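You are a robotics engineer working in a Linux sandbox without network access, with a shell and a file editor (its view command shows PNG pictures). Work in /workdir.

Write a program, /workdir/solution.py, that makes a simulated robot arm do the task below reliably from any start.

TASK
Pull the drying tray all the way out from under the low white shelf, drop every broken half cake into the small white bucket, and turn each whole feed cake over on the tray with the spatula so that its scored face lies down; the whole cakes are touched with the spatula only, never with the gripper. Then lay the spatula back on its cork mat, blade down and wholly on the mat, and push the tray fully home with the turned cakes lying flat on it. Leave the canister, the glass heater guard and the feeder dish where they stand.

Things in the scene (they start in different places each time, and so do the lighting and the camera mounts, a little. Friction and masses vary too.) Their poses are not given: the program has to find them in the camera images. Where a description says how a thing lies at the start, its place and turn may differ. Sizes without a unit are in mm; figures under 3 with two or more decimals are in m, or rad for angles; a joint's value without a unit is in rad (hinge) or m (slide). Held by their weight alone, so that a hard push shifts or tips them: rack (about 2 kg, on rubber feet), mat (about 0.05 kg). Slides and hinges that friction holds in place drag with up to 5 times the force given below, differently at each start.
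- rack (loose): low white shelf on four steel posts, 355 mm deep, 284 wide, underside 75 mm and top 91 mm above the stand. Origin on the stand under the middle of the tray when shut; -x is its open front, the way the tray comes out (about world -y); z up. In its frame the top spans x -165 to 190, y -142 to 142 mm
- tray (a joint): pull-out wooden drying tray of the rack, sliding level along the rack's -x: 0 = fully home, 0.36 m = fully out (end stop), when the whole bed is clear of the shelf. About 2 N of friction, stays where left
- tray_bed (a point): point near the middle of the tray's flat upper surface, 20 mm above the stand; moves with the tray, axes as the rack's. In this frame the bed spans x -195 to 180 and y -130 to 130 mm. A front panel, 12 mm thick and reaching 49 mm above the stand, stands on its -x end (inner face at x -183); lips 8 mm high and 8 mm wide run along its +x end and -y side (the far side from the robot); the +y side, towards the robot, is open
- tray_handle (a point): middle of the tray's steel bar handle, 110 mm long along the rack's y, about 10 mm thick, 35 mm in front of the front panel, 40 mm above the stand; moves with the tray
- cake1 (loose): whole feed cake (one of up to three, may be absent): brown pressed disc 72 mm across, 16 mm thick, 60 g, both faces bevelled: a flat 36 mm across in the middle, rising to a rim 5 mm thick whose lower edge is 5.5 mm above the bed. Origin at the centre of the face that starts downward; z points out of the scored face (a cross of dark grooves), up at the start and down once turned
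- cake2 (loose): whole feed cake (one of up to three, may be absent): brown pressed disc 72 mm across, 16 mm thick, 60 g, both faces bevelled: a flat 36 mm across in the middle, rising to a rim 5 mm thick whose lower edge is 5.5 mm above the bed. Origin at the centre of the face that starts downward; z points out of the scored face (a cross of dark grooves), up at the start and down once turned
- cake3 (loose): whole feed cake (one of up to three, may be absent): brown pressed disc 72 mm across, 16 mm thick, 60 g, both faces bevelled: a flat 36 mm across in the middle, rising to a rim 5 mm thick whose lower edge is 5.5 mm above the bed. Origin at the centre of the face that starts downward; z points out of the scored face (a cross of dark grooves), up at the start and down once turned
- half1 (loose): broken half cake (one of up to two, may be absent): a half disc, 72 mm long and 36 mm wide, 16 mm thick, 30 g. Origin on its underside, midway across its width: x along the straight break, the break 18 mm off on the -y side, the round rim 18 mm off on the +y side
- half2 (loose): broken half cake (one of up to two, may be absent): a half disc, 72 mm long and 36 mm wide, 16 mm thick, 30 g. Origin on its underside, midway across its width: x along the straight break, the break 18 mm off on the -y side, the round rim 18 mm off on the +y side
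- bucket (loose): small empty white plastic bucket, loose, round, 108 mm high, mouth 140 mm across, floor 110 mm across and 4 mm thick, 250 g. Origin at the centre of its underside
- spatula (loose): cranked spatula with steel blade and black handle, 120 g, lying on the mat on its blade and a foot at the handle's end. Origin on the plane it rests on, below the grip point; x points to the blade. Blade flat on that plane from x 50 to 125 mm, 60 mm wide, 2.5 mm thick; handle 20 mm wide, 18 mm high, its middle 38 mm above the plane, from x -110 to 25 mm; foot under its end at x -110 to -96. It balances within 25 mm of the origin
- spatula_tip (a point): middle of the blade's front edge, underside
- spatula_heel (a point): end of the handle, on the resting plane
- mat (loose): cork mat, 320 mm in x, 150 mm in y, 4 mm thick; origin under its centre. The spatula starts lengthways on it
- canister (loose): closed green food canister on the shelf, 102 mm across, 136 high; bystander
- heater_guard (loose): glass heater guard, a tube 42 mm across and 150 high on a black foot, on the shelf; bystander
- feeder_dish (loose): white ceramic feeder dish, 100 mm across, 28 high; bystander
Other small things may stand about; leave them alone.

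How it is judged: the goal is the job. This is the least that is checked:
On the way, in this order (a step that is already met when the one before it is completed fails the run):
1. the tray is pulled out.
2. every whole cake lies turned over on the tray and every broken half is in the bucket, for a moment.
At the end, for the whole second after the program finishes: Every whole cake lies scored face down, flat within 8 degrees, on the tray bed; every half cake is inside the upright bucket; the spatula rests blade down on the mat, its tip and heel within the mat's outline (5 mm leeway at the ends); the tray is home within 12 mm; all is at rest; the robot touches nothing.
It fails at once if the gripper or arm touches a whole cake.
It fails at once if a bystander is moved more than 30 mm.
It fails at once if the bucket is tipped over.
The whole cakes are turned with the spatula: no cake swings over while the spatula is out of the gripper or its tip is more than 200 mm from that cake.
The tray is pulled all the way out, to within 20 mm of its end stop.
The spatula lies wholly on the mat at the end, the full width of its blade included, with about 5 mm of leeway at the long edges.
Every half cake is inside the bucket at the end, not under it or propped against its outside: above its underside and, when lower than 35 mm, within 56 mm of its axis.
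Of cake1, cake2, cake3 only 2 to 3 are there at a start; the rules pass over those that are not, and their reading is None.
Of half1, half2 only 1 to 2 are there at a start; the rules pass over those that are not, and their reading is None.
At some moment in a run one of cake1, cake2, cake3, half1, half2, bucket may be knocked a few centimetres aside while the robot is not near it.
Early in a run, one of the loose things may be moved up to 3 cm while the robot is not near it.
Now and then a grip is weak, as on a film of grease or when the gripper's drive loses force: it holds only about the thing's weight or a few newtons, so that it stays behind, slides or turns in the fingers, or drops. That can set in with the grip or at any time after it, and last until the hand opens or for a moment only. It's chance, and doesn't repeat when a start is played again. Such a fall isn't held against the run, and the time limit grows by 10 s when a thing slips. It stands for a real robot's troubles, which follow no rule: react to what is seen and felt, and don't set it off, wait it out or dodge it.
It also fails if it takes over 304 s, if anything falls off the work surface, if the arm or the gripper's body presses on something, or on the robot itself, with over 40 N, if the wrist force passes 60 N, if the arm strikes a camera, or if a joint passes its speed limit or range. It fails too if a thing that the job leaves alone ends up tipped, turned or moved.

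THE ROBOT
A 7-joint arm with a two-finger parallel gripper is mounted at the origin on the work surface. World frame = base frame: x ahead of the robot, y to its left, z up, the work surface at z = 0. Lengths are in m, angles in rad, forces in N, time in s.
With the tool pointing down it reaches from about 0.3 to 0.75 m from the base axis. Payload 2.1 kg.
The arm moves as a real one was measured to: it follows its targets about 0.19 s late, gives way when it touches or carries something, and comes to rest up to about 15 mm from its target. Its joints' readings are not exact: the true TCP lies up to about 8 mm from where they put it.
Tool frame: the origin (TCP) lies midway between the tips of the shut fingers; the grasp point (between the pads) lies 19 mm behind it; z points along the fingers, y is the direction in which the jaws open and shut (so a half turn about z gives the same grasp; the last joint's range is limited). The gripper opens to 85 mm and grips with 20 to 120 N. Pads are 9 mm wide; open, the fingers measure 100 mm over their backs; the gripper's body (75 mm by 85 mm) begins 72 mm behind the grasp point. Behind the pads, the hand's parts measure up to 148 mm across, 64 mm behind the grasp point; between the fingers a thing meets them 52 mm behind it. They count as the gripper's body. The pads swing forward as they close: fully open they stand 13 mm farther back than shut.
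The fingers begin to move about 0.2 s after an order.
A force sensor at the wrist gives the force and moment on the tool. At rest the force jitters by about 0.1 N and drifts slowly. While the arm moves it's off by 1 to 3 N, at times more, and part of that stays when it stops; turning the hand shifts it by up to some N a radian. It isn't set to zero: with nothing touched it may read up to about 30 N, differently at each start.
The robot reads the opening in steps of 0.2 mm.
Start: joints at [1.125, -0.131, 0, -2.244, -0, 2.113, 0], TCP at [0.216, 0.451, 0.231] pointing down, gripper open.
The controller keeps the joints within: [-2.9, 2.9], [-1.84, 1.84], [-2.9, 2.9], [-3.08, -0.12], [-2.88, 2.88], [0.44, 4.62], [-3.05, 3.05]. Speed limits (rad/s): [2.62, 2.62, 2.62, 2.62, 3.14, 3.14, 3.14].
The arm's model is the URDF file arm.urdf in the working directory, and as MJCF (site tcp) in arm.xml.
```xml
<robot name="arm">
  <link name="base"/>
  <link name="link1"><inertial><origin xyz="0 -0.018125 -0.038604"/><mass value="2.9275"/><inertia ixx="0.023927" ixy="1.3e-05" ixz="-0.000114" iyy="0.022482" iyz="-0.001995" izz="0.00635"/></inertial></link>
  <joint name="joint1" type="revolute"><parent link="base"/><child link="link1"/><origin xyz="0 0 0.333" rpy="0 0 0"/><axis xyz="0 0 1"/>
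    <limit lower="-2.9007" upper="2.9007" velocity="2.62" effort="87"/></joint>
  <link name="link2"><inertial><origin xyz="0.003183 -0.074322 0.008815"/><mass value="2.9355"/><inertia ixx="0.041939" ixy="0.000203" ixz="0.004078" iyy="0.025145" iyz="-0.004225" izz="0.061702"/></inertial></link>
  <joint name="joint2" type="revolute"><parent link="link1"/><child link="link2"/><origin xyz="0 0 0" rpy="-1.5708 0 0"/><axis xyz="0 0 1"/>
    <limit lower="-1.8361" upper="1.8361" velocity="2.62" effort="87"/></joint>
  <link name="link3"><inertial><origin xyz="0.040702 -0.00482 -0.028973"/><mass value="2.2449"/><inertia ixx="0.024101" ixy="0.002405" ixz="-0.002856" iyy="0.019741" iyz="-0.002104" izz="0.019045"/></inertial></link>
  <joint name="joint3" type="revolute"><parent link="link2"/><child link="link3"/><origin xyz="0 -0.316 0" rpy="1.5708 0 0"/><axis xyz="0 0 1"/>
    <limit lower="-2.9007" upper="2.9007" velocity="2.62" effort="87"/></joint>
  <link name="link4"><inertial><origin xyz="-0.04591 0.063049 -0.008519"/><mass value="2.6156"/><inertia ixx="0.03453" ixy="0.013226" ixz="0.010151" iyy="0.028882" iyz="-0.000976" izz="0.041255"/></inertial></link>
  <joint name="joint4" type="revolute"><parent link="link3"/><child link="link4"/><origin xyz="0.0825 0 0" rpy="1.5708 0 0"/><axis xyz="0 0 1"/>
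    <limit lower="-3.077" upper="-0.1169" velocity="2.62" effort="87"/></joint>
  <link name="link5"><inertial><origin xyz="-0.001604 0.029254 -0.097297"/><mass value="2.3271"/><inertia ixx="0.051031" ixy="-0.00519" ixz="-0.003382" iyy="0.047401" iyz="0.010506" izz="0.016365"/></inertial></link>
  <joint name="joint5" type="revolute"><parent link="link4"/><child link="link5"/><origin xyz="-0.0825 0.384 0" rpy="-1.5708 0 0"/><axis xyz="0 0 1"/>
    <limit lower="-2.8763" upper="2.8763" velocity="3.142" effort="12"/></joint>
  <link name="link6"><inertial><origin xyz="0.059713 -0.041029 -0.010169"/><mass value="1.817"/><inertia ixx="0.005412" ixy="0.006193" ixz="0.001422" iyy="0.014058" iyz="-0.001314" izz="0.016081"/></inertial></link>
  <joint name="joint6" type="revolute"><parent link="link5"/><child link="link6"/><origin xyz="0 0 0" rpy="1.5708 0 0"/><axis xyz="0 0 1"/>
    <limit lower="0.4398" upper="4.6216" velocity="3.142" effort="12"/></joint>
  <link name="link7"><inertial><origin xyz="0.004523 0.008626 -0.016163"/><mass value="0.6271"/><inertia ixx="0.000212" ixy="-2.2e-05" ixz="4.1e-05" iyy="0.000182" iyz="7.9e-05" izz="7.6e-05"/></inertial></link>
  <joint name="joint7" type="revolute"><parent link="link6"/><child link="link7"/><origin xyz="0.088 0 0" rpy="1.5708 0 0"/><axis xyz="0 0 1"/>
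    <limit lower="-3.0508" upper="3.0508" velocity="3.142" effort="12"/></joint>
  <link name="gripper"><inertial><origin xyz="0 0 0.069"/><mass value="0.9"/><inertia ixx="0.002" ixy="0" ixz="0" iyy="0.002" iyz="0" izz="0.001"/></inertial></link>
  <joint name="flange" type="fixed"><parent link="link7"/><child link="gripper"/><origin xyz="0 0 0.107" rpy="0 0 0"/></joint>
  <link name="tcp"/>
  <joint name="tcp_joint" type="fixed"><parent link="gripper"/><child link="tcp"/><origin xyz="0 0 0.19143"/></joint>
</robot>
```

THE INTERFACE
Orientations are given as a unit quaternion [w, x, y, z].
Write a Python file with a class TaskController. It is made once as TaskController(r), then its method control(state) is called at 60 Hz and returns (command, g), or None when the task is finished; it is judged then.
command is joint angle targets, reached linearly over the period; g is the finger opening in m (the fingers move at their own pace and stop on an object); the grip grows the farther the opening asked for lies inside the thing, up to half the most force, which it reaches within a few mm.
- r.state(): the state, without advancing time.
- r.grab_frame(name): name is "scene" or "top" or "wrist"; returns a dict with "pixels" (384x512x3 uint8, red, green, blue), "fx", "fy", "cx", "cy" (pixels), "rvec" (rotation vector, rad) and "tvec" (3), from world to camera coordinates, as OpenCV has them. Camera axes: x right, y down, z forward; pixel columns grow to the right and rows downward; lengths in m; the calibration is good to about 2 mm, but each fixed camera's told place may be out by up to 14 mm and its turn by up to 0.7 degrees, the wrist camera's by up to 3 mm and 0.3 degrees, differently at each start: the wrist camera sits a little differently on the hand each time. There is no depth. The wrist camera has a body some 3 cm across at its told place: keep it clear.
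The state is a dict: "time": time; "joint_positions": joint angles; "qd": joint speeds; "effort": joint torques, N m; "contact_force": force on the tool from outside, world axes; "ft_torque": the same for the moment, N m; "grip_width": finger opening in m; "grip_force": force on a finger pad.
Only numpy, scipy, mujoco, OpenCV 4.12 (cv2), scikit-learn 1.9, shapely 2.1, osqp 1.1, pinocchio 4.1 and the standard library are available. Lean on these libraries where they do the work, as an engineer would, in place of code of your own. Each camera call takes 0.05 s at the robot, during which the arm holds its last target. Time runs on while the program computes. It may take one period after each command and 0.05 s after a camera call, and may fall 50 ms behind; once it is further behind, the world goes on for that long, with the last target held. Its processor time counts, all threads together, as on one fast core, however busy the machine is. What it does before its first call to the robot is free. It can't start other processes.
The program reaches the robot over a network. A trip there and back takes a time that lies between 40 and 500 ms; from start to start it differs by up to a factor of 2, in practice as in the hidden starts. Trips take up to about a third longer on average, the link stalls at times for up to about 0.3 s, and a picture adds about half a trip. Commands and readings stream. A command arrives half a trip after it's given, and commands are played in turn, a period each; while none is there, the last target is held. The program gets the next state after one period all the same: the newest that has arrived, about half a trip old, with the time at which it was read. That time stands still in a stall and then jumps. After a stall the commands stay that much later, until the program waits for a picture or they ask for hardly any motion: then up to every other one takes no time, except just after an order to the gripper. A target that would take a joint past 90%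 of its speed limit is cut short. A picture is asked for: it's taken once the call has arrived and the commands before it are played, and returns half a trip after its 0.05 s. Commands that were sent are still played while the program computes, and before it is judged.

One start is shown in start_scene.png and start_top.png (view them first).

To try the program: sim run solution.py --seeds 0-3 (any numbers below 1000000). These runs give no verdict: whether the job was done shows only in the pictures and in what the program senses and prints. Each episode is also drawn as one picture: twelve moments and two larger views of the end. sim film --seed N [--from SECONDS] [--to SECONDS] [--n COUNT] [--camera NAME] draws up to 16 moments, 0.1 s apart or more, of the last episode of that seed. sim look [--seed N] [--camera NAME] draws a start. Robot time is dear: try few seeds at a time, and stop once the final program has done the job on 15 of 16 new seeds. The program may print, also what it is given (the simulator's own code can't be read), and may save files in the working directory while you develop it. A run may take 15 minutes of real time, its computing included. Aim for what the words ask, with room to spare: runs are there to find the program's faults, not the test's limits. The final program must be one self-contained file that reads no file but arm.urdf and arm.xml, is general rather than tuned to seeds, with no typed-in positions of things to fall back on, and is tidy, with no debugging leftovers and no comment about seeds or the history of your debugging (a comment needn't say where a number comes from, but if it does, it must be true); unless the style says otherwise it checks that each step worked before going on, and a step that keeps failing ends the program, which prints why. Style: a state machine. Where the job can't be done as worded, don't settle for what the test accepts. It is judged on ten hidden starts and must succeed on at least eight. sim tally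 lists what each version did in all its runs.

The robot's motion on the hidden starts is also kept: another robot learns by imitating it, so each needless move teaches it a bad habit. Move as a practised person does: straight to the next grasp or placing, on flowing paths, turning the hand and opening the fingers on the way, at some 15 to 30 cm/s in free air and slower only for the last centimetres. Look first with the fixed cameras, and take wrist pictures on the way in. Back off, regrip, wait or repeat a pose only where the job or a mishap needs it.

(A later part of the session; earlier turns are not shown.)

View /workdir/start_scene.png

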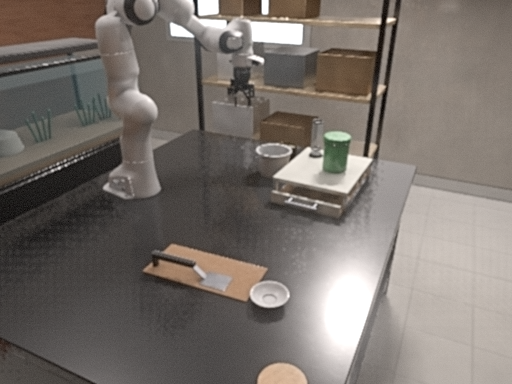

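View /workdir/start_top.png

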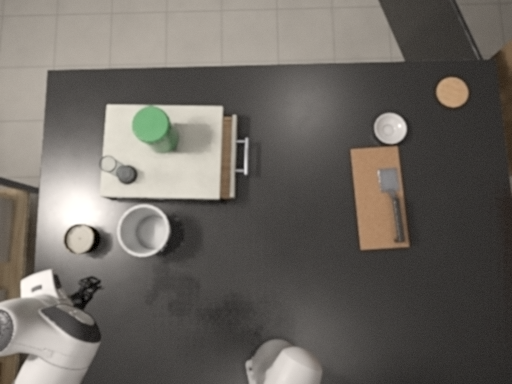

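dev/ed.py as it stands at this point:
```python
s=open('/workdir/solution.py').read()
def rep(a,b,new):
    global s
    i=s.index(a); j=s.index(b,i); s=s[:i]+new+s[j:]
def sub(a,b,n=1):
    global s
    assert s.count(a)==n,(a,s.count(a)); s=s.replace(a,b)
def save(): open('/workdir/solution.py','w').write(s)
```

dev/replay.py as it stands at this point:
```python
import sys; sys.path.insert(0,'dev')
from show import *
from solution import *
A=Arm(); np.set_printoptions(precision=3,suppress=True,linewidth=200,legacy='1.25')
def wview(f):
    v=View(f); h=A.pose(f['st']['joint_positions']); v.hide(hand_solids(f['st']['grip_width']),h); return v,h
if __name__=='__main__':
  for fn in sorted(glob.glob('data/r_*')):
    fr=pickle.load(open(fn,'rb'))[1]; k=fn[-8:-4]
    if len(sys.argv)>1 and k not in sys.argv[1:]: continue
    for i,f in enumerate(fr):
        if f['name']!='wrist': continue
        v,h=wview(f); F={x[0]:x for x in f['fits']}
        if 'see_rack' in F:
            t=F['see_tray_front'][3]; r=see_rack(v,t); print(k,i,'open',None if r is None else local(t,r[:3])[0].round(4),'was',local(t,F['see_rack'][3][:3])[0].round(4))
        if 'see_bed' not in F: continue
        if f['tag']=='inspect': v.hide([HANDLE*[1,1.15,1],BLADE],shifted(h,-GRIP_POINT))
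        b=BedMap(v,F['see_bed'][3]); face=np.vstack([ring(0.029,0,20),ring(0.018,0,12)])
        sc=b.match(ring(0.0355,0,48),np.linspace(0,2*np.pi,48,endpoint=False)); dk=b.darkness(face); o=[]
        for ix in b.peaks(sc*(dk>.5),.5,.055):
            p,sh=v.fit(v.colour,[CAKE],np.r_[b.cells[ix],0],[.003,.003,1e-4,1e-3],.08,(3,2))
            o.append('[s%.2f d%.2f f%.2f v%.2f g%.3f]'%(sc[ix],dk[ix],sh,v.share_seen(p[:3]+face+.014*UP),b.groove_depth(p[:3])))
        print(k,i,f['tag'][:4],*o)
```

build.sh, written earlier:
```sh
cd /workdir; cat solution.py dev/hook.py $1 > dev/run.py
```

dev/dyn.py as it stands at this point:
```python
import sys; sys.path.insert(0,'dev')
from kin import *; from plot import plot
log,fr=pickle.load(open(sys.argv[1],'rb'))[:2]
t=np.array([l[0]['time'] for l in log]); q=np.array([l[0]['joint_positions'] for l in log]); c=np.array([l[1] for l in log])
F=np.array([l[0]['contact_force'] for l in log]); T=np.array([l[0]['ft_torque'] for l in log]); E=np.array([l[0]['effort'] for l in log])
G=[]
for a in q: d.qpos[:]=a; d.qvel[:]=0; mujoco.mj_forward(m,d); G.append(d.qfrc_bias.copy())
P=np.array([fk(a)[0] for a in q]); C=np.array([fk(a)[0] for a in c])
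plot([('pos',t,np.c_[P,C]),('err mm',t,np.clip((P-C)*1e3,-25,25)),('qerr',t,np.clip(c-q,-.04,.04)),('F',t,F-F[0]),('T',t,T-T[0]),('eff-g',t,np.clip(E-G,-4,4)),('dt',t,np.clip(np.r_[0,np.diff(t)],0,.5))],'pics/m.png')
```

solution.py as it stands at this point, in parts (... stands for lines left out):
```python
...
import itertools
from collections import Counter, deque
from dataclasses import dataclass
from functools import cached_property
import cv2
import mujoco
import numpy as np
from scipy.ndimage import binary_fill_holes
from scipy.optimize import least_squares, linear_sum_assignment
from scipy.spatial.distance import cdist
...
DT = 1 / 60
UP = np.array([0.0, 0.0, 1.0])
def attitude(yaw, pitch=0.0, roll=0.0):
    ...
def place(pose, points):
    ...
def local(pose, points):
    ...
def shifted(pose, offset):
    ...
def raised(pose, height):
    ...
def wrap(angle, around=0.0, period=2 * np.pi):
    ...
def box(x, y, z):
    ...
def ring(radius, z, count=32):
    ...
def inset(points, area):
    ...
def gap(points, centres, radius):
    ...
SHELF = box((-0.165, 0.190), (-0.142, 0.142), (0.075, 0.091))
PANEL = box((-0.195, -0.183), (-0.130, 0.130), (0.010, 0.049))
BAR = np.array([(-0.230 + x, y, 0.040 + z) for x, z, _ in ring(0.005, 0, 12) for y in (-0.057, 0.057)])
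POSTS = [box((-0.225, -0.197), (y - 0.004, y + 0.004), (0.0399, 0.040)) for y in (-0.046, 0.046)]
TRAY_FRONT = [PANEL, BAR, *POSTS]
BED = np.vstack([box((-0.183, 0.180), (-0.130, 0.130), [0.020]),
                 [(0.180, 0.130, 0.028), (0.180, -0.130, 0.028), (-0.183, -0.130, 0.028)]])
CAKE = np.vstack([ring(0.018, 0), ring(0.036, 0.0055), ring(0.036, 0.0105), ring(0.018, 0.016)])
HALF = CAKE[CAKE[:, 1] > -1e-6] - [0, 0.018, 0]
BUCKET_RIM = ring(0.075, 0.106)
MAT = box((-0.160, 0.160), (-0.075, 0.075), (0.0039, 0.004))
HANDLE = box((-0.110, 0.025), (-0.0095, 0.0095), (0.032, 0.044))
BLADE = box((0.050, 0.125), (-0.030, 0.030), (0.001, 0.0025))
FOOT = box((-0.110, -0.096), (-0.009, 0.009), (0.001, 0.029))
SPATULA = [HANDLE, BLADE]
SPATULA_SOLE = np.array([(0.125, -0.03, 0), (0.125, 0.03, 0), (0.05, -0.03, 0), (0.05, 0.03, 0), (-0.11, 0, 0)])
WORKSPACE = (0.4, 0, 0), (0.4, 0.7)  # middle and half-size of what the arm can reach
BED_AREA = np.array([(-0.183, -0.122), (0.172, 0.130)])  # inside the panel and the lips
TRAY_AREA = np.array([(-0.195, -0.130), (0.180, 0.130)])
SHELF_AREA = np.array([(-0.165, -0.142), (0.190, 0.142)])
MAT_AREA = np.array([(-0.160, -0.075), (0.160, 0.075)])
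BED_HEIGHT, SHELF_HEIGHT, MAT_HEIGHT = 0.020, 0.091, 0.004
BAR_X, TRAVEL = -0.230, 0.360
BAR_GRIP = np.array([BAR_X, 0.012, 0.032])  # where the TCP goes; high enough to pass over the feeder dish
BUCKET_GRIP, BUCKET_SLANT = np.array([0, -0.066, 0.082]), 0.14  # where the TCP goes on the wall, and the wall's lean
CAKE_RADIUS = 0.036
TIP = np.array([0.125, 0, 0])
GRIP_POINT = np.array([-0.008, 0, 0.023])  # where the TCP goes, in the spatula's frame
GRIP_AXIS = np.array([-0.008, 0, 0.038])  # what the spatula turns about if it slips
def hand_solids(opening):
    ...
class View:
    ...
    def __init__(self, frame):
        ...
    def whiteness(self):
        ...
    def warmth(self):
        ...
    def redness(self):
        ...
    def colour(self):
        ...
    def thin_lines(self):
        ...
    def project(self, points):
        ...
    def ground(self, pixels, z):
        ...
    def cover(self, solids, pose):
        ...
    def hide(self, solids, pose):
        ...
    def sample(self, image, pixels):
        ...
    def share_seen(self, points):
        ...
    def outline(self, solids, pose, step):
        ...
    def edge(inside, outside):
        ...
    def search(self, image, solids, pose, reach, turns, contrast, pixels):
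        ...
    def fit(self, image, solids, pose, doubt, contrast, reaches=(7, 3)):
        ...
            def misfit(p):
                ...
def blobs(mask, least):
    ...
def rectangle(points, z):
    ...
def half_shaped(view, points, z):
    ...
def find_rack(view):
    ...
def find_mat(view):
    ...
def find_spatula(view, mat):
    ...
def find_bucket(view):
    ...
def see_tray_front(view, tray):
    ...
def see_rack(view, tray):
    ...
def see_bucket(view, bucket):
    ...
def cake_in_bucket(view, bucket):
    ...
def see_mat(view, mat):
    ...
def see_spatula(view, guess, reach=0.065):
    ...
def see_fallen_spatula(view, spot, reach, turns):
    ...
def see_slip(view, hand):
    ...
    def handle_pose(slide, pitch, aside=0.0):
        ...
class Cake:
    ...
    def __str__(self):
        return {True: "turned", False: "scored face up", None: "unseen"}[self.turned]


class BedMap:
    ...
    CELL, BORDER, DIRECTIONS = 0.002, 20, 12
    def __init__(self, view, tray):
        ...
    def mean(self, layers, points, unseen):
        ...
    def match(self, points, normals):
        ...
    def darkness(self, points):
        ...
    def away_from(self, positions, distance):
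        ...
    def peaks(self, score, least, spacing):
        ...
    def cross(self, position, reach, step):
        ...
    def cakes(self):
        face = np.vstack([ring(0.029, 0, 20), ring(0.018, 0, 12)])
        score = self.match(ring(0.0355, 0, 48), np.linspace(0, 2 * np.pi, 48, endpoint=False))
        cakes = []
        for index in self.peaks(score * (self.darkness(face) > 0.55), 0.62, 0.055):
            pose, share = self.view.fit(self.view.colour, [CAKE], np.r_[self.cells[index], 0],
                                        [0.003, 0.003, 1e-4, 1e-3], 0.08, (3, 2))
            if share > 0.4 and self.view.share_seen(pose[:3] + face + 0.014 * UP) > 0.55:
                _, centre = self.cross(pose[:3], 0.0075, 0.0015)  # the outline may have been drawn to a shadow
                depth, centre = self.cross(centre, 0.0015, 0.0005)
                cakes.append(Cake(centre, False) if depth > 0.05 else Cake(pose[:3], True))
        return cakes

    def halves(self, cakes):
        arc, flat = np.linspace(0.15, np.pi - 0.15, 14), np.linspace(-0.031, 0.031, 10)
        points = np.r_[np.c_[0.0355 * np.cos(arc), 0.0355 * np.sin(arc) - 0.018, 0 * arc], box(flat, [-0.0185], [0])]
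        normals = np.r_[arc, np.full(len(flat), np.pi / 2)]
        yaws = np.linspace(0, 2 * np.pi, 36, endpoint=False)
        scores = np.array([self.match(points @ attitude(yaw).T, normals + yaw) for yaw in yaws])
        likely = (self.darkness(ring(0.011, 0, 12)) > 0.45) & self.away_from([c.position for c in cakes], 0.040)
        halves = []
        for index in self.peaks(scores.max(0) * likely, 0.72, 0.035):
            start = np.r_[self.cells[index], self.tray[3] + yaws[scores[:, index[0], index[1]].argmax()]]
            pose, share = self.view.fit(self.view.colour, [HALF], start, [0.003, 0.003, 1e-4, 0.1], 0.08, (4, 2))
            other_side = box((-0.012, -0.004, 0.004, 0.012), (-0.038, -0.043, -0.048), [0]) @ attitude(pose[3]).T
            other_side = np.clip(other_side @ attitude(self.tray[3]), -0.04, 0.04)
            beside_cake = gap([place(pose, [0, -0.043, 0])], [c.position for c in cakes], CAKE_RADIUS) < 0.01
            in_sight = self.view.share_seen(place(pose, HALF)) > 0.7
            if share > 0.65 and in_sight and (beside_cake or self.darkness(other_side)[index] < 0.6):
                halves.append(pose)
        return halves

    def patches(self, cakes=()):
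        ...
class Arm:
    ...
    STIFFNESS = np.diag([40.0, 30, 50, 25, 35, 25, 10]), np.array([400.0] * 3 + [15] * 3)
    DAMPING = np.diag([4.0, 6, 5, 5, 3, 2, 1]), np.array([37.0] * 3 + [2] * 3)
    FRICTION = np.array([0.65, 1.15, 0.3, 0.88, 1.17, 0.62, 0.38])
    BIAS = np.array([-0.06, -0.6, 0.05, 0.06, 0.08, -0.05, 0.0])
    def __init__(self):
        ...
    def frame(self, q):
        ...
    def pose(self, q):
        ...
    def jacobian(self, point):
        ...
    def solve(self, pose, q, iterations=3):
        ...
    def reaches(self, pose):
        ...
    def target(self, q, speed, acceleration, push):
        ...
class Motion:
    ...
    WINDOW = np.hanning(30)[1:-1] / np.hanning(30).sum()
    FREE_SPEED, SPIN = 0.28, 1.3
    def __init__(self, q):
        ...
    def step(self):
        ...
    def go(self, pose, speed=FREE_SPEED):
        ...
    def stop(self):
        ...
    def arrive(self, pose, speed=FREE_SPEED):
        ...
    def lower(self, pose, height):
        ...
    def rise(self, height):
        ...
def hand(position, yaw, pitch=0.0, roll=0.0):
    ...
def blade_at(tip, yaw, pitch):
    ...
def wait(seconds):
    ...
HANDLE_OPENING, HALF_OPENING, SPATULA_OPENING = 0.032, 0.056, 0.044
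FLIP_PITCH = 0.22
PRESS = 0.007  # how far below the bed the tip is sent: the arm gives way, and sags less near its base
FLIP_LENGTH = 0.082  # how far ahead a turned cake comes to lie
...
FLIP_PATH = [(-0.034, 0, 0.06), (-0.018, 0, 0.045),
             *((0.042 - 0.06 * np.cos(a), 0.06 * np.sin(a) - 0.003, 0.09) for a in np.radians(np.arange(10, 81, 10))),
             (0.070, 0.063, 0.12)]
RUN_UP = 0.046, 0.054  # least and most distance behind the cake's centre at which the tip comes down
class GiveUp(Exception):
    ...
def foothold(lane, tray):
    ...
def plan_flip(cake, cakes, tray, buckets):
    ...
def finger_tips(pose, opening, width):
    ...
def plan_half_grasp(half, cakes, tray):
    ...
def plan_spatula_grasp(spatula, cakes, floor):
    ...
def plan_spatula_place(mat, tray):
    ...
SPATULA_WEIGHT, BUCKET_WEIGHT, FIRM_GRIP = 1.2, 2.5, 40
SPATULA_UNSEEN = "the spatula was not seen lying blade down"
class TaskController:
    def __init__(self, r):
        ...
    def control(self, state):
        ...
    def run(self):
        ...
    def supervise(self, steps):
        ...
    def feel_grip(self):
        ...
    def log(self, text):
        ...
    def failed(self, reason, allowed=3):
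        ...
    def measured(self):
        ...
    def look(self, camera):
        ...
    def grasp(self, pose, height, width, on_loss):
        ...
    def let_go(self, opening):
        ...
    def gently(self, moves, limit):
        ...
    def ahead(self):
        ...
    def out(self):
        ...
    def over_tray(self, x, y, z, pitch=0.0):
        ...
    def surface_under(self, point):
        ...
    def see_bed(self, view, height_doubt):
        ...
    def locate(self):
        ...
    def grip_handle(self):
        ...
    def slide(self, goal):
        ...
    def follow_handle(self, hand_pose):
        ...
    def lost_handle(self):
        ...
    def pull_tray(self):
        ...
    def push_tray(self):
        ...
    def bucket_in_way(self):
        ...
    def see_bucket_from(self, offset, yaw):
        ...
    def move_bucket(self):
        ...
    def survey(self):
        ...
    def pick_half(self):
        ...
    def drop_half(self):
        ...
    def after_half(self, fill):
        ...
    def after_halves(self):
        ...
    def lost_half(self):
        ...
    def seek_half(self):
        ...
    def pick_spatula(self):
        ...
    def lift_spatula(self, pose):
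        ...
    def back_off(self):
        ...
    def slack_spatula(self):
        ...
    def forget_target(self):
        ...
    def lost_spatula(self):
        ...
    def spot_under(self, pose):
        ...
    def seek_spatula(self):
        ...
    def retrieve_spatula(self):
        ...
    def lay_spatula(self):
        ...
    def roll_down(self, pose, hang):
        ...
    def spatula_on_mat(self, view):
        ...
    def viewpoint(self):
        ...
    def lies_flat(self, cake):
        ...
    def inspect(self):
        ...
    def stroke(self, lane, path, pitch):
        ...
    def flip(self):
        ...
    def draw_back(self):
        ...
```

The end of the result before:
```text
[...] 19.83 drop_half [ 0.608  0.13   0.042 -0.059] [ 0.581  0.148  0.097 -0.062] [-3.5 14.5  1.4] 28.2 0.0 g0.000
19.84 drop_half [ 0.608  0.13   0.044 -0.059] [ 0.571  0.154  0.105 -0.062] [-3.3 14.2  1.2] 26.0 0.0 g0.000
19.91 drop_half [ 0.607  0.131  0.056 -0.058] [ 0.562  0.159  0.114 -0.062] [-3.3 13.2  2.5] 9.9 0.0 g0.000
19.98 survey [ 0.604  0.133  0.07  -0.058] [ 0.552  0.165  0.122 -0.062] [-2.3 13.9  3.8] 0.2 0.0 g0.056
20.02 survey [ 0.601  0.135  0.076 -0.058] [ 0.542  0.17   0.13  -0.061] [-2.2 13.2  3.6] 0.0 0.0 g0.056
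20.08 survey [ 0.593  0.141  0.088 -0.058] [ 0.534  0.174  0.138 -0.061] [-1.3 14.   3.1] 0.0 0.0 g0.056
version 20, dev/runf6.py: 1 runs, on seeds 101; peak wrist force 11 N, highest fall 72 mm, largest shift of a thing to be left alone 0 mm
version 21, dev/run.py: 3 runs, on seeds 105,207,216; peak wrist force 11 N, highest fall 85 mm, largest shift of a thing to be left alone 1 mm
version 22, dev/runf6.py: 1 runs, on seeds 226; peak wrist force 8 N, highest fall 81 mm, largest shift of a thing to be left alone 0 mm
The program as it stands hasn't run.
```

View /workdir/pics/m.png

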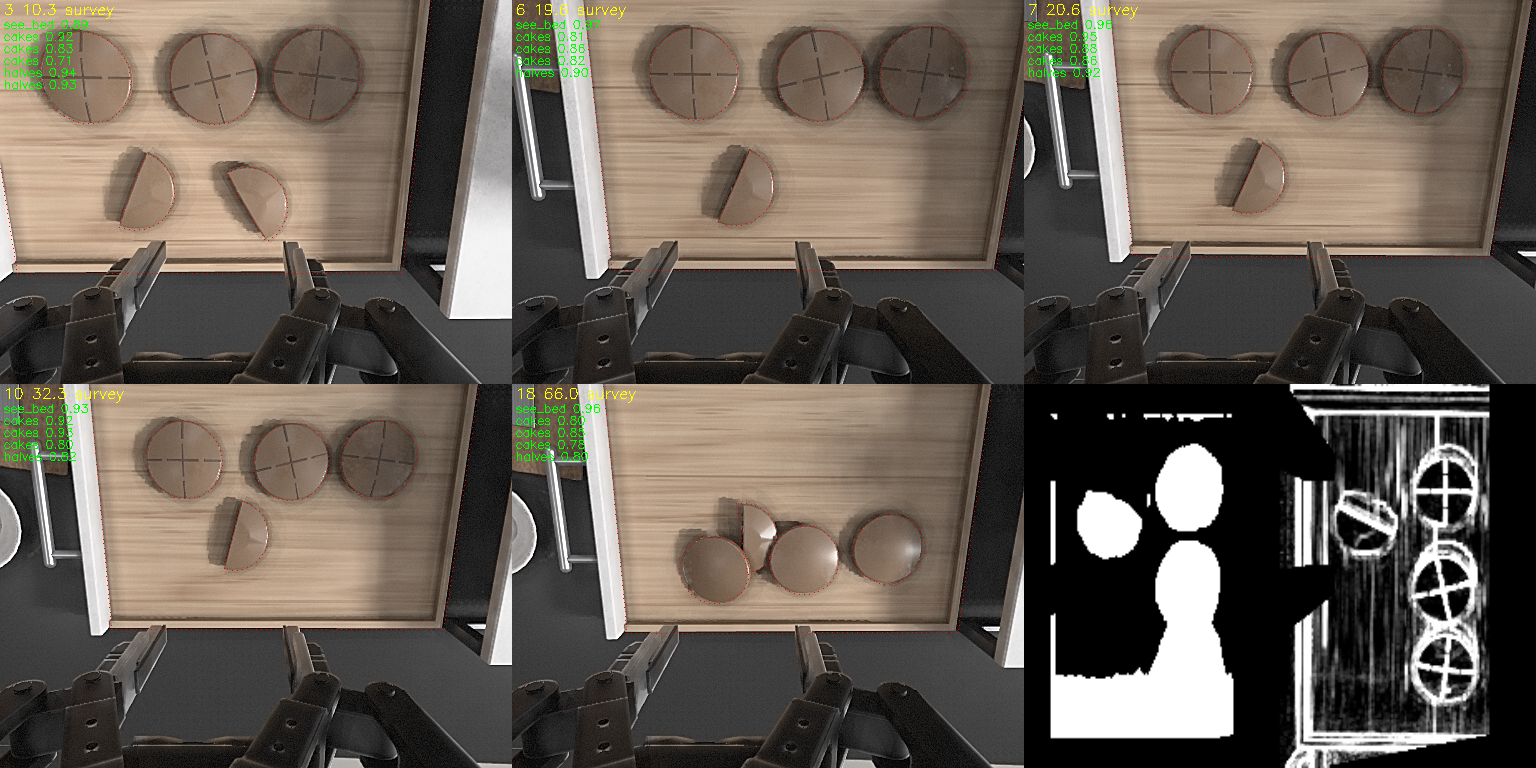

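```bash
cd /workdir && python - <<'E'
import sys; sys.path.insert(0,'dev')
from ed import *
rep("            other_side = box(","                halves.append(pose)",'''            scored = self.cross(place(pose, [0, -0.018, 0]), 0.003, 0.001)[0] > 0.1  # a groove can look like a break
            if share > 0.65 and not scored and self.view.share_seen(place(pose, HALF)) > 0.7:
''')
save()
E
cat > dev/t13.py <<'E'
import sys,time; sys.path.insert(0,'dev')
from replay import *
rec=[]; _c=BedMap.cross
def spy(s,p,r,st):
    o=_c(s,p,r,st); rec.append(o[0]); return o
BedMap.cross=spy; H=[]
for fn in sorted(glob.glob('data/r_*')):
  o=[]; fr=pickle.load(open(fn,'rb'))[1]
  for i,f in enumerate(fr):
    F={x[0]:x for x in f['fits']}
    if 'see_bed' not in F or f['tag'][0]=='r': continue
    v,h=wview(f)
    if f['tag']=='inspect': v.hide([HANDLE*[1,1.15,1],BLADE],shifted(h,-GRIP_POINT))
    b=BedMap(v,F['see_bed'][3]); c=b.cakes(); known=[Cake(*x) for x in fr[i+1]['cakes']]; rec.clear(); hs=b.halves(known); H+=rec; r=list(rec)
    n0=len(b.halves([])) if f['tag']=='survey' else 0
    o.append('%s%d/%d%s%s'%(f['tag'][0],len(c),len(hs),'' if n0<=len(hs) else '(+%d)'%(n0-len(hs)),'' if len(r)==len(hs) else str(np.round(r,2))))
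  print(fn[-8:-4],*o)
print(np.sort(H).round(2))
E
python dev/t13.py
```

```text
5542 s3/0(+1) s3/0(+1) s3/0(+1) s3/0(+1)
5564 s3/2 s3/1 i3/0[0.15 0.15] i3/0[0.15 0.16] i3/0[0.14 0.14] i2/0
6147 s2/2 s2/1 i2/0[0.18 0.18] i2/0 i2/0[0.18 0.17] i2/0[0.18 0.19] i1/0
3283 s3/1 i3/0[0.18 0.17] i3/0[0.17 0.17] i3/0 i3/0[0.16 0.17] i3/0 i3/0[0.18] i3/0 i3/0[0.17 0.16] i3/0 i3/0[0.15 0.16] i2/0[0.19 0.17] i2/0
5542 s3/1 i3/0[0.18 0.18] i3/1 i3/0[0.18 0.17] i2/0
3283 s3/1 i3/0[0.17 0.17] i3/0[0.18 0.17] i3/0 i3/0[0.18 0.16] i3/0[0.18 0.18] i2/0
8219 s2/2 s2/2 s2/1 i2/0[0.15 0.18] i2/0[0.15 0.14] i2/0
6950 s3/2 s3/1 i3/0[0.2 0.2] i3/0[0.19 0.2 ] i3/0[0.19 0.19] i2/0
7061
4825 s3/2 s3/1 i2/0[0.16 0.16] i3/0[0.19] i3/0[0.03] s3/0(+1) i2/0[0.05 0.03] s3/0(+1) i2/0[0.05 0.03] s3/0 i2/0[0.05 0.02]
6935
6905 s2/1 s2/1 i2/0
7061 s3/1
6905 s2/1 i2/0[0.14 0.15] i2/0[0.11 0.12] i2/0
6935 s2/1 s2/1 s2/1 i2/0[0.16 0.17] i2/0[0.19]
4825 s3/2 s3/1 s3/1 i2/0[0.15 0.16] i3/0[0.16] i2/0[0.14 0.02] i2/0
6935 s2/1 i2/0[0.16 0.17] i2/0[0.18] i2/0
5934 s2/1 i2/0[0.19 0.19] i2/0 i2/0[0.16 0.16] i2/0 i1/0
6235 s3/1 i3/0[0.18 0.17] i3/0[0.14 0.15] i3/0 i1/0[0.19] i2/0
5590 s2/2 s2/2 s2/1 i2/0[0.16 0.15] i1/0 i2/0[0.16] i2/0 i1/0
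6939 s2/1 i2/0[0.2  0.18] i2/0
3655 s2/2 s2/1 i2/0[0.2  0.17] i2/0
2411 s2/1
6939 s2/1 i2/0[0.2 0.2] i2/1[0.08 0.2 ] i1/0
4757 s3/2 s3/1 i3/1[0.16 0.02] i3/0[0.11 0.12] i2/0[0.16 0.15] i2/0
3655 s2/2 s2/1 i2/0[0.19]
5605 s2/1 i2/0[0.2  0.19] i2/0[0.19 0.18] i2/0
4944 s3/2(+1) s3/1 i3/0[0.18 0.18] i3/0[0.19 0.19] i3/0[0.18 0.18] i2/0
3655 s2/2 s2/1 i2/0 i2/0[0.18 0.18] i2/1 i1/0
2411 s2/1 i2/0[0.17 0.18] i2/0 i2/0 i2/0
6883 s2/1 i2/0[0.17 0.2 ] i2/1[0.18 0.06] i1/0
2411 s2/1 i2/0[0.15 0.18] i2/0[0.18 0.17] i2/0
8796 s2/2 s2/1 s2/1 i2/0[0.16 0.18] i2/1[0.18 0.03] i2/0
5697 s3/2 s3/1 s3/1 i3/1 s3/1 i3/0[0.14] i3/0[0.18 0.17] i2/0[0.03 0.18 0.18] i2/1 s3/1 i2/0
[0.   0.01 0.01 0.01 0.01 0.01 0.01 0.01 0.01 0.01 0.01 0.01 0.01 0.01 0.01 0.01 0.01 0.01 0.01 0.01 0.01 0.01 0.01 0.01 0.01 0.01 0.01 0.01 0.01 0.01 0.01 0.01 0.01 0.02 0.02 0.02 0.02 0.02 0.02
 0.02 0.02 0.02 0.02 0.02 0.02 0.02 0.02 0.02 0.02 0.02 0.02 0.02 0.02 0.02 0.02 0.02 0.03 0.03 0.03 0.03 0.03 0.03 0.03 0.03 0.03 0.03 0.03 0.03 0.03 0.03 0.03 0.03 0.03 0.04 0.04 0.04 0.04 0.04
 0.04 0.05 0.05 0.05 0.05 0.05 0.06 0.06 0.07 0.08 0.11 0.11 0.12 0.12 0.14 0.14 0.14 0.14 0.14 0.14 0.14 0.15 0.15 0.15 0.15 0.15 0.15 0.15 0.15 0.15 0.15 0.15 0.15 0.16 0.16 0.16 0.16 0.16 0.16
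 0.16 0.16 0.16 0.16 0.16 0.16 0.16 0.16 0.16 0.16 0.16 0.16 0.17 0.17 0.17 0.17 0.17 0.17 0.17 0.17 0.17 0.17 0.17 0.17 0.17 0.17 0.17 0.17 0.17 0.17 0.17 0.18 0.18 0.18 0.18 0.18 0.18 0.18 0.18
 0.18 0.18 0.18 0.18 0.18 0.18 0.18 0.18 0.18 0.18 0.18 0.18 0.18 0.18 0.18 0.18 0.18 0.18 0.18 0.18 0.18 0.18 0.18 0.18 0.18 0.19 0.19 0.19 0.19 0.19 0.19 0.19 0.19 0.19 0.19 0.19 0.19 0.19 0.19
 0.19 0.2  0.2  0.2  0.2  0.2  0.2  0.2  0.2  0.2  0.2 ]
```

```bash
cd /workdir && sed -i "s/known=\[Cake(\*x) for x in fr\[i+1\]\['cakes'\]\]/known=c+[Cake(*x) for x in f['cakes']]/; s/^print(np.sort(H).round(2))/print(np.sort(H).round(2)[-12:])/" dev/t13.py && python dev/t13.py
```

```text
5542 s3/1 s3/0(+1) s3/0(+1) s3/0(+1)
5564 s3/2 s3/1 i3/0 i3/0 i3/0 i2/0
6147 s2/2 s2/1 i2/0 i2/0 i2/0 i2/0 i1/0
3283 s3/1 i3/0 i3/0 i3/0 i3/0 i3/0 i3/0 i3/0 i3/0 i3/0 i3/0 i2/0 i2/0
5542 s3/1 i3/0 i3/0 i3/0 i2/0
3283 s3/1 i3/0 i3/0 i3/0 i3/0 i3/0 i2/0
8219 s2/2 s2/2 s2/1 i2/0 i2/0 i2/0
6950 s3/2 s3/1 i3/0 i3/0 i3/0 i2/0
7061
4825 s3/2 s3/1 i2/0 i3/0 i3/0[0.03] s3/0(+1) i2/0[0.05 0.03] s3/0(+1) i2/0[0.05 0.03] s3/0 i2/0[0.05 0.02]
6935
6905 s2/1 s2/1 i2/0
7061 s3/1
6905 s2/1 i2/0 i2/0 i2/0
6935 s2/1 s2/1 s2/1 i2/0 i2/0
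4825 s3/2 s3/1 s3/1 i2/0 i3/0 i2/0[0.02] i2/0
6935 s2/1 i2/0 i2/0 i2/0
5934 s2/1 i2/0 i2/0 i2/0 i2/0 i1/0
6235 s3/1 i3/0 i3/0 i3/0 i1/0 i2/0
5590 s2/2 s2/2 s2/1 i2/0 i1/0 i2/0 i2/0 i1/0
6939 s2/1 i2/0 i2/0
3655 s2/2 s2/1 i2/0 i2/0
2411 s2/1
6939 s2/1 i2/0 i2/0 i1/0
4757 s3/2 s3/1 i3/0 i3/0 i2/0 i2/0
3655 s2/2 s2/1 i2/0
5605 s2/1 i2/0 i2/0 i2/0
4944 s3/2(+1) s3/1 i3/0 i3/0 i3/0 i2/0
3655 s2/2 s2/1 i2/0 i2/0 i2/0 i1/0
2411 s2/1 i2/0 i2/0 i2/0 i2/0
6883 s2/1 i2/0 i2/0 i1/0
2411 s2/1 i2/0 i2/0 i2/0
8796 s2/2 s2/1 s2/1 i2/0 i2/0 i2/0
5697 s3/2 s3/1 s3/1 i3/1 s3/1 i3/0 i3/0 i2/0[0.03] i2/1 s3/1 i2/0
[0.03 0.04 0.04 0.04 0.04 0.04 0.05 0.05 0.05 0.05 0.05 0.07]
```

```bash
cd /workdir && cat > dev/t14.py <<'E'
import sys,time; sys.path.insert(0,'dev')
from replay import *
o=[]
for fn in sorted(glob.glob('data/r_*')):
  for i,f in enumerate(pickle.load(open(fn,'rb'))[1]):
    F={x[0]:x for x in f['fits']}
    if 'see_bed' not in F or f['tag']!='survey': continue
    v,h=wview(f); b=BedMap(v,F['see_bed'][3]); c=b.cakes(); sc=b.match(ring(0.0355,0,48),np.linspace(0,2*np.pi,48,endpoint=False)); dk=b.darkness(np.vstack([ring(0.029,0,20),ring(0.018,0,12)]))
    for p in b.halves(c):
        q=place(p,[0,-.018,0]); near=~b.away_from([q],.015); d=b.cross(b.cross(q,.0075,.0015)[1],.0015,.0005)[0]
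        o.append(((sc*near*(dk>.55)).max(),d))
o=np.array(o); print(o[np.argsort(-o[:,0])[:8]].T); print(np.sort(o[:,1])[-8:])
E
python dev/t14.py
```

```text
[[0.594 0.583 0.576 0.575 0.572 0.569 0.567 0.56 ]
 [0.017 0.018 0.011 0.014 0.02  0.023 0.022 0.016]]
[0.04  0.041 0.045 0.05  0.051 0.051 0.06  0.076]
```

```bash
cd /workdir && sed -i 's/if depth > 0.05 else/if depth > 0.08 else/' solution.py && md5sum solution.py && cat > dev/brief.py <<'E'
import sys,re
for l in open(sys.argv[1]):
    l=l.rstrip()
    if re.match(r'\s+[\d.]+ s  \w+$',l) or 'printed' in l: continue
    print(l.replace('(forces smoothed over 0.04 s; joint_speed as a share of its limit)','').replace('scored face up','S').replace('turned','T'))
E
sim run solution.py --seeds 300-303 > /tmp/v1.txt 2>&1; python dev/brief.py /tmp/v1.txt
```

```text
d0ec3e8c36eeca5d3eda0649e7369b1f  solution.py
seed 300: ran (62.68 s, 1.11 s of it while the program computed)
  peaks : {'wrist_N': 8.18, 'joint_speed': 0.3}
       9.0 s  on the bed: 3 whole, 2 broken
      17.1 s  on the bed: 3 whole, 1 broken
      28.3 s  the grip has gone slack
      37.1 s  cakes: S, S, S
      41.9 s  cakes: T, S, S
      46.9 s  cakes: T, T, S
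      51.6 s  cakes: T, T, T
      55.7 s  the spatula lies 41 mm inside the mat's edge
      61.3 s  the tray stands 1 mm out
      61.3 s  the job is done
seed 301: ran (15.32 s, 0.72 s of it while the program computed)
  peaks : {'wrist_N': 9.71, 'joint_speed': 0.27}
       9.9 s  on the bed: 3 whole, 0 broken
       9.9 s  not all pieces are in sight
      10.9 s  on the bed: 3 whole, 0 broken
      10.9 s  not all pieces are in sight
      11.9 s  on the bed: 3 whole, 0 broken
      11.9 s  not all pieces are in sight
      12.9 s  on the bed: 3 whole, 0 broken
      12.9 s  not all pieces are in sight
      13.8 s  on the bed: 3 whole, 0 broken
      13.8 s  not all pieces are in sight
      13.8 s  giving up: not all pieces are in sight (5 times)
seed 302: ran (54.87 s, 0.81 s of it while the program computed)
  peaks : {'wrist_N': 13.2, 'joint_speed': 0.42}
       9.6 s  on the bed: 2 whole, 2 broken
      18.5 s  on the bed: 2 whole, 1 broken
      34.3 s  cakes: S, S
      39.2 s  cakes: T, S
      44.1 s  cakes: T, T
      47.9 s  the spatula lies 36 mm inside the mat's edge
      53.5 s  the tray stands 1 mm out
      53.5 s  the job is done
seed 303: ran (48.34 s, 0.97 s of it while the program computed)
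  peaks : {'wrist_N': 9.25, 'joint_speed': 0.32}
       9.4 s  on the bed: 3 whole, 1 broken
      23.3 s  cakes: S, S, S
      28.1 s  cakes: T, S, S
      32.9 s  cakes: T, T, S
      37.6 s  cakes: T, T, T
      41.4 s  the spatula lies 42 mm inside the mat's edge
      46.9 s  the tray stands 1 mm out
      46.9 s  the job is done
seed 300 drawn, picture: /workdir/pics/film_62_300.png
seed 301 drawn, picture: /workdir/pics/film_62_301.png
seed 302 drawn, picture: /workdir/pics/film_62_302.png
seed 303 drawn, picture: /workdir/pics/film_62_303.png
4 run
```

```bash
cd /workdir && sh dev/build.sh; sim run dev/run.py --seeds 301 | grep -E "saved|bed"; cat > dev/t15.py <<'E'
import sys; sys.path.insert(0,'dev')
from replay import *
log,fr,lines=pickle.load(open(sorted(glob.glob('data/r_*'))[-1],'rb')); ims=[draw(f,i) for i,f in enumerate(fr) if f['tag']=='survey'][:2]
for i,f in enumerate(fr):
    if f['tag']!='survey': continue
    v,h=wview(f); Fi={x[0]:x for x in f['fits']}; b=BedMap(v,Fi['see_bed'][3]); cakes=b.cakes()
    arc, flat = np.linspace(0.15, np.pi - 0.15, 14), np.linspace(-0.031, 0.031, 10)
    points = np.r_[np.c_[0.0355 * np.cos(arc), 0.0355 * np.sin(arc) - 0.018, 0 * arc], box(flat, [-0.0185], [0])]
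    normals = np.r_[arc, np.full(len(flat), np.pi / 2)]
    yaws = np.linspace(0, 2 * np.pi, 36, endpoint=False)
    sc = np.array([b.match(points @ attitude(yaw).T, normals + yaw) for yaw in yaws]).max(0)*b.away_from([c.position for c in cakes], 0.040)
    d=b.darkness(ring(.011,0,12))
    print(i,[(local(b.tray,b.cells[ix])[:2],sc[ix].round(2),d[ix].round(2)) for ix in b.peaks(sc,.6,.035)],[(len(p),rectangle(p,0)[1:]) for p in b.patches(cakes)])
    if len(ims)<3: ims.append(cv2.resize(np.repeat((np.hstack([b.dark,np.max(b.edges,0)])*255).astype('u1')[...,None],3,2),(512,384)))
cv2.imwrite('pics/m.png',tile(ims,3))
E
python dev/t15.py
```

View /workdir/pics/m.png

```text
       9.8 s  on the bed: 3 whole, 0 broken
      10.8 s  on the bed: 3 whole, 0 broken
      11.8 s  on the bed: 3 whole, 0 broken
      12.8 s  on the bed: 3 whole, 0 broken
      13.8 s  on the bed: 3 whole, 0 broken
    saved data/r_06083125_3484.pkl
3 [(array([-0.055, -0.056]), 0.66, 1.0)] [(887, (0.07400000840425491, 0.057999998331069946))]
4 [(array([-0.081,  0.058]), 0.68, 1.0), (array([-0.055, -0.054]), 0.61, 1.0), (array([-0.105,  0.03 ]), 0.61, 1.0), (array([ 0.153, -0.094]), 0.61, 1.0), (array([0.153, 0.078]), 0.61, 1.0)] [(890, (0.0740000456571579, 0.05799998715519905))]
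5 [(array([-0.061,  0.044]), 0.66, 1.0), (array([0.153, 0.086]), 0.62, 1.0)] [(879, (0.0740000456571579, 0.05800000578165054))]
6 [(array([-0.061,  0.042]), 0.63, 1.0), (array([ 0.151, -0.094]), 0.6, 1.0)] [(882, (0.07400006055831909, 0.058000002056360245))]
7 [(array([-0.061,  0.042]), 0.7, 1.0), (array([-0.105,  0.038]), 0.62, 1.0), (array([0.153, 0.078]), 0.6, 1.0)] [(866, (0.07200005650520325, 0.0559999980032444))]
```

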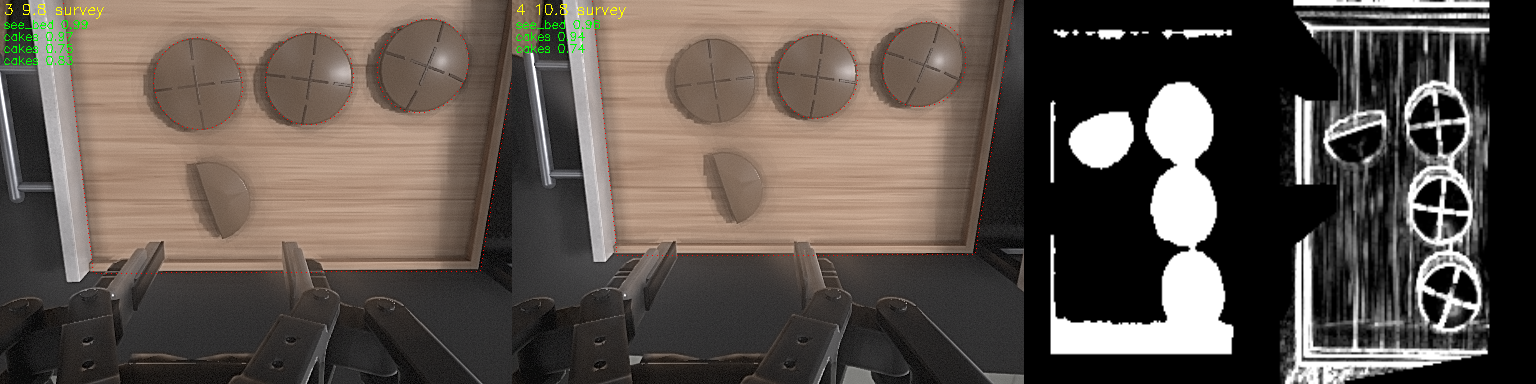

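```bash
cd /workdir && cat > dev/t16.py <<'E'
import sys; sys.path.insert(0,'dev')
from replay import *
for fn in sorted(glob.glob('data/r_*'))[-14:]:
    fr=pickle.load(open(fn,'rb'))[1]; S=[f for f in fr if f['tag']=='survey']
    if not S: continue
    for f in S[:1 if fn[-8:-4]!='3484' else 5]:
        v,h=wview(f); x={x[0]:x for x in f['fits']}['see_bed']; 
        r=v.fit(v.redness,[BED],x[2],[.005,.005,.005,.01],.04,(7,4,3)); w=v.fit(v.warmth,[BED],x[2],[.005,.005,.005,.01],.08,(7,4,3))
        zs=[v.fit(v.colour,[CAKE],y[3],[.005,.005,.01,1e-3],.08,(4,3,2)) for y in f['fits'] if y[0]=='cakes']
        print(fn[-8:-4],'z prior %.4f fit %.4f (%.2f) free redness %.4f (%.2f) warmth %.4f (%.2f)'%(x[2][2],x[3][2],x[4],r[0][2],r[1],w[0][2],w[1]),[round(z[0][2]-.02,4) for z in zs], 'cam',local(h,v.eye))
f=S[0]; v,h=wview(f); b=BedMap(v,{x[0]:x for x in f['fits']}['see_bed'][3]); p=half_shaped.__globals__['rectangle'](b.patches(b.cakes())[0],b.tray[2]+.02)[0]
s,l=v.search(v.colour,[HALF],p,.015,range(0,360,6),.3,2); l,sh=v.fit(v.colour,[HALF],l,[.003,.003,1e-4,.1],.08,(4,2)); print(s,l,sh)
f['fits'].append(('h',[HALF],0,l,sh)); cv2.imwrite('pics/m.png',np.hstack([cv2.resize(draw(f)[:290,:400],None,fx=3,fy=3),cv2.resize(np.repeat((np.max(b.edges,0)*255).astype('u1')[...,None],3,2),(640,870),interpolation=0)]))
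E
python dev/t16.py
```

View /workdir/pics/m.png

```text
3655 z prior 0.0043 fit 0.0055 (0.96) free redness 0.0037 (0.98) warmth 0.0056 (0.95) [0.0015, 0.007] cam [-0.073  0.011  0.172]
2411 z prior 0.0035 fit 0.0042 (0.98) free redness 0.0024 (1.00) warmth 0.0042 (0.98) [0.0005, 0.0029] cam [-0.073  0.016  0.172]
6939 z prior 0.0026 fit 0.0014 (0.96) free redness -0.0005 (0.97) warmth 0.0013 (0.94) [-0.0041, 0.0051] cam [-0.073  0.016  0.172]
4757 z prior 0.0041 fit 0.0043 (0.98) free redness 0.0027 (0.99) warmth 0.0044 (0.98) [0.0001, -0.0069, 0.0014] cam [-0.073  0.016  0.172]
3655 z prior 0.0043 fit 0.0055 (0.97) free redness 0.0037 (0.98) warmth 0.0055 (0.95) [0.0014, 0.0067] cam [-0.073  0.011  0.172]
5605 z prior 0.0038 fit 0.0044 (0.91) free redness 0.0029 (0.99) warmth 0.0044 (0.91) [0.0014, 0.0034] cam [-0.073  0.016  0.172]
4944 z prior 0.0011 fit 0.0039 (0.94) free redness 0.0019 (0.97) warmth 0.0040 (0.92) [-0.0046, 0.0018, 0.0015] cam [-0.073  0.016  0.172]
3655 z prior 0.0046 fit 0.0055 (0.95) free redness 0.0037 (0.98) warmth 0.0055 (0.96) [0.0012, 0.0074] cam [-0.073  0.013  0.172]
2411 z prior 0.0035 fit 0.0041 (0.98) free redness 0.0023 (1.00) warmth 0.0041 (0.99) [0.0006, 0.0022] cam [-0.073  0.016  0.172]
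6883 z prior 0.0062 fit 0.0047 (0.85) free redness 0.0027 (0.98) warmth 0.0047 (0.88) [0.0005, -0.0036] cam [-0.073  0.016  0.172]
2411 z prior 0.0034 fit 0.0041 (0.98) free redness 0.0023 (1.00) warmth 0.0041 (0.97) [0.0007, 0.0024] cam [-0.073  0.016  0.172]
8796 z prior 0.0049 fit 0.0016 (0.94) free redness 0.0000 (1.00) warmth 0.0015 (0.93) [-0.0015, 0.0006] cam [-0.073  0.016  0.172]
5697 z prior 0.0065 fit 0.0044 (0.89) free redness 0.0016 (0.99) warmth 0.0036 (0.92) [-0.0012, 0.001, 0.0032] cam [-0.073  0.016  0.172]
3484 z prior 0.0037 fit 0.0036 (0.99) free redness 0.0017 (1.00) warmth 0.0036 (0.99) [-0.0001, -0.0082, 0.0038] cam [-0.073  0.015  0.172]
3484 z prior 0.0036 fit 0.0039 (0.96) free redness 0.0020 (0.99) warmth 0.0039 (0.96) [-0.0002, -0.009] cam [-0.073  0.015  0.172]
3484 z prior 0.0039 fit 0.0043 (0.98) free redness 0.0021 (0.99) warmth 0.0043 (0.98) [-0.0006, -0.0091] cam [-0.073  0.015  0.172]
3484 z prior 0.0043 fit 0.0046 (0.98) free redness 0.0020 (1.00) warmth 0.0047 (0.98) [-0.0008, -0.0088] cam [-0.073  0.015  0.172]
3484 z prior 0.0046 fit 0.0051 (0.99) free redness 0.0019 (1.00) warmth 0.0051 (0.99) [-0.0087, -0.0011] cam [-0.073  0.015  0.172]
0.4636335953274085 [ 0.727 -0.126  0.024  0.379] 0.75
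```

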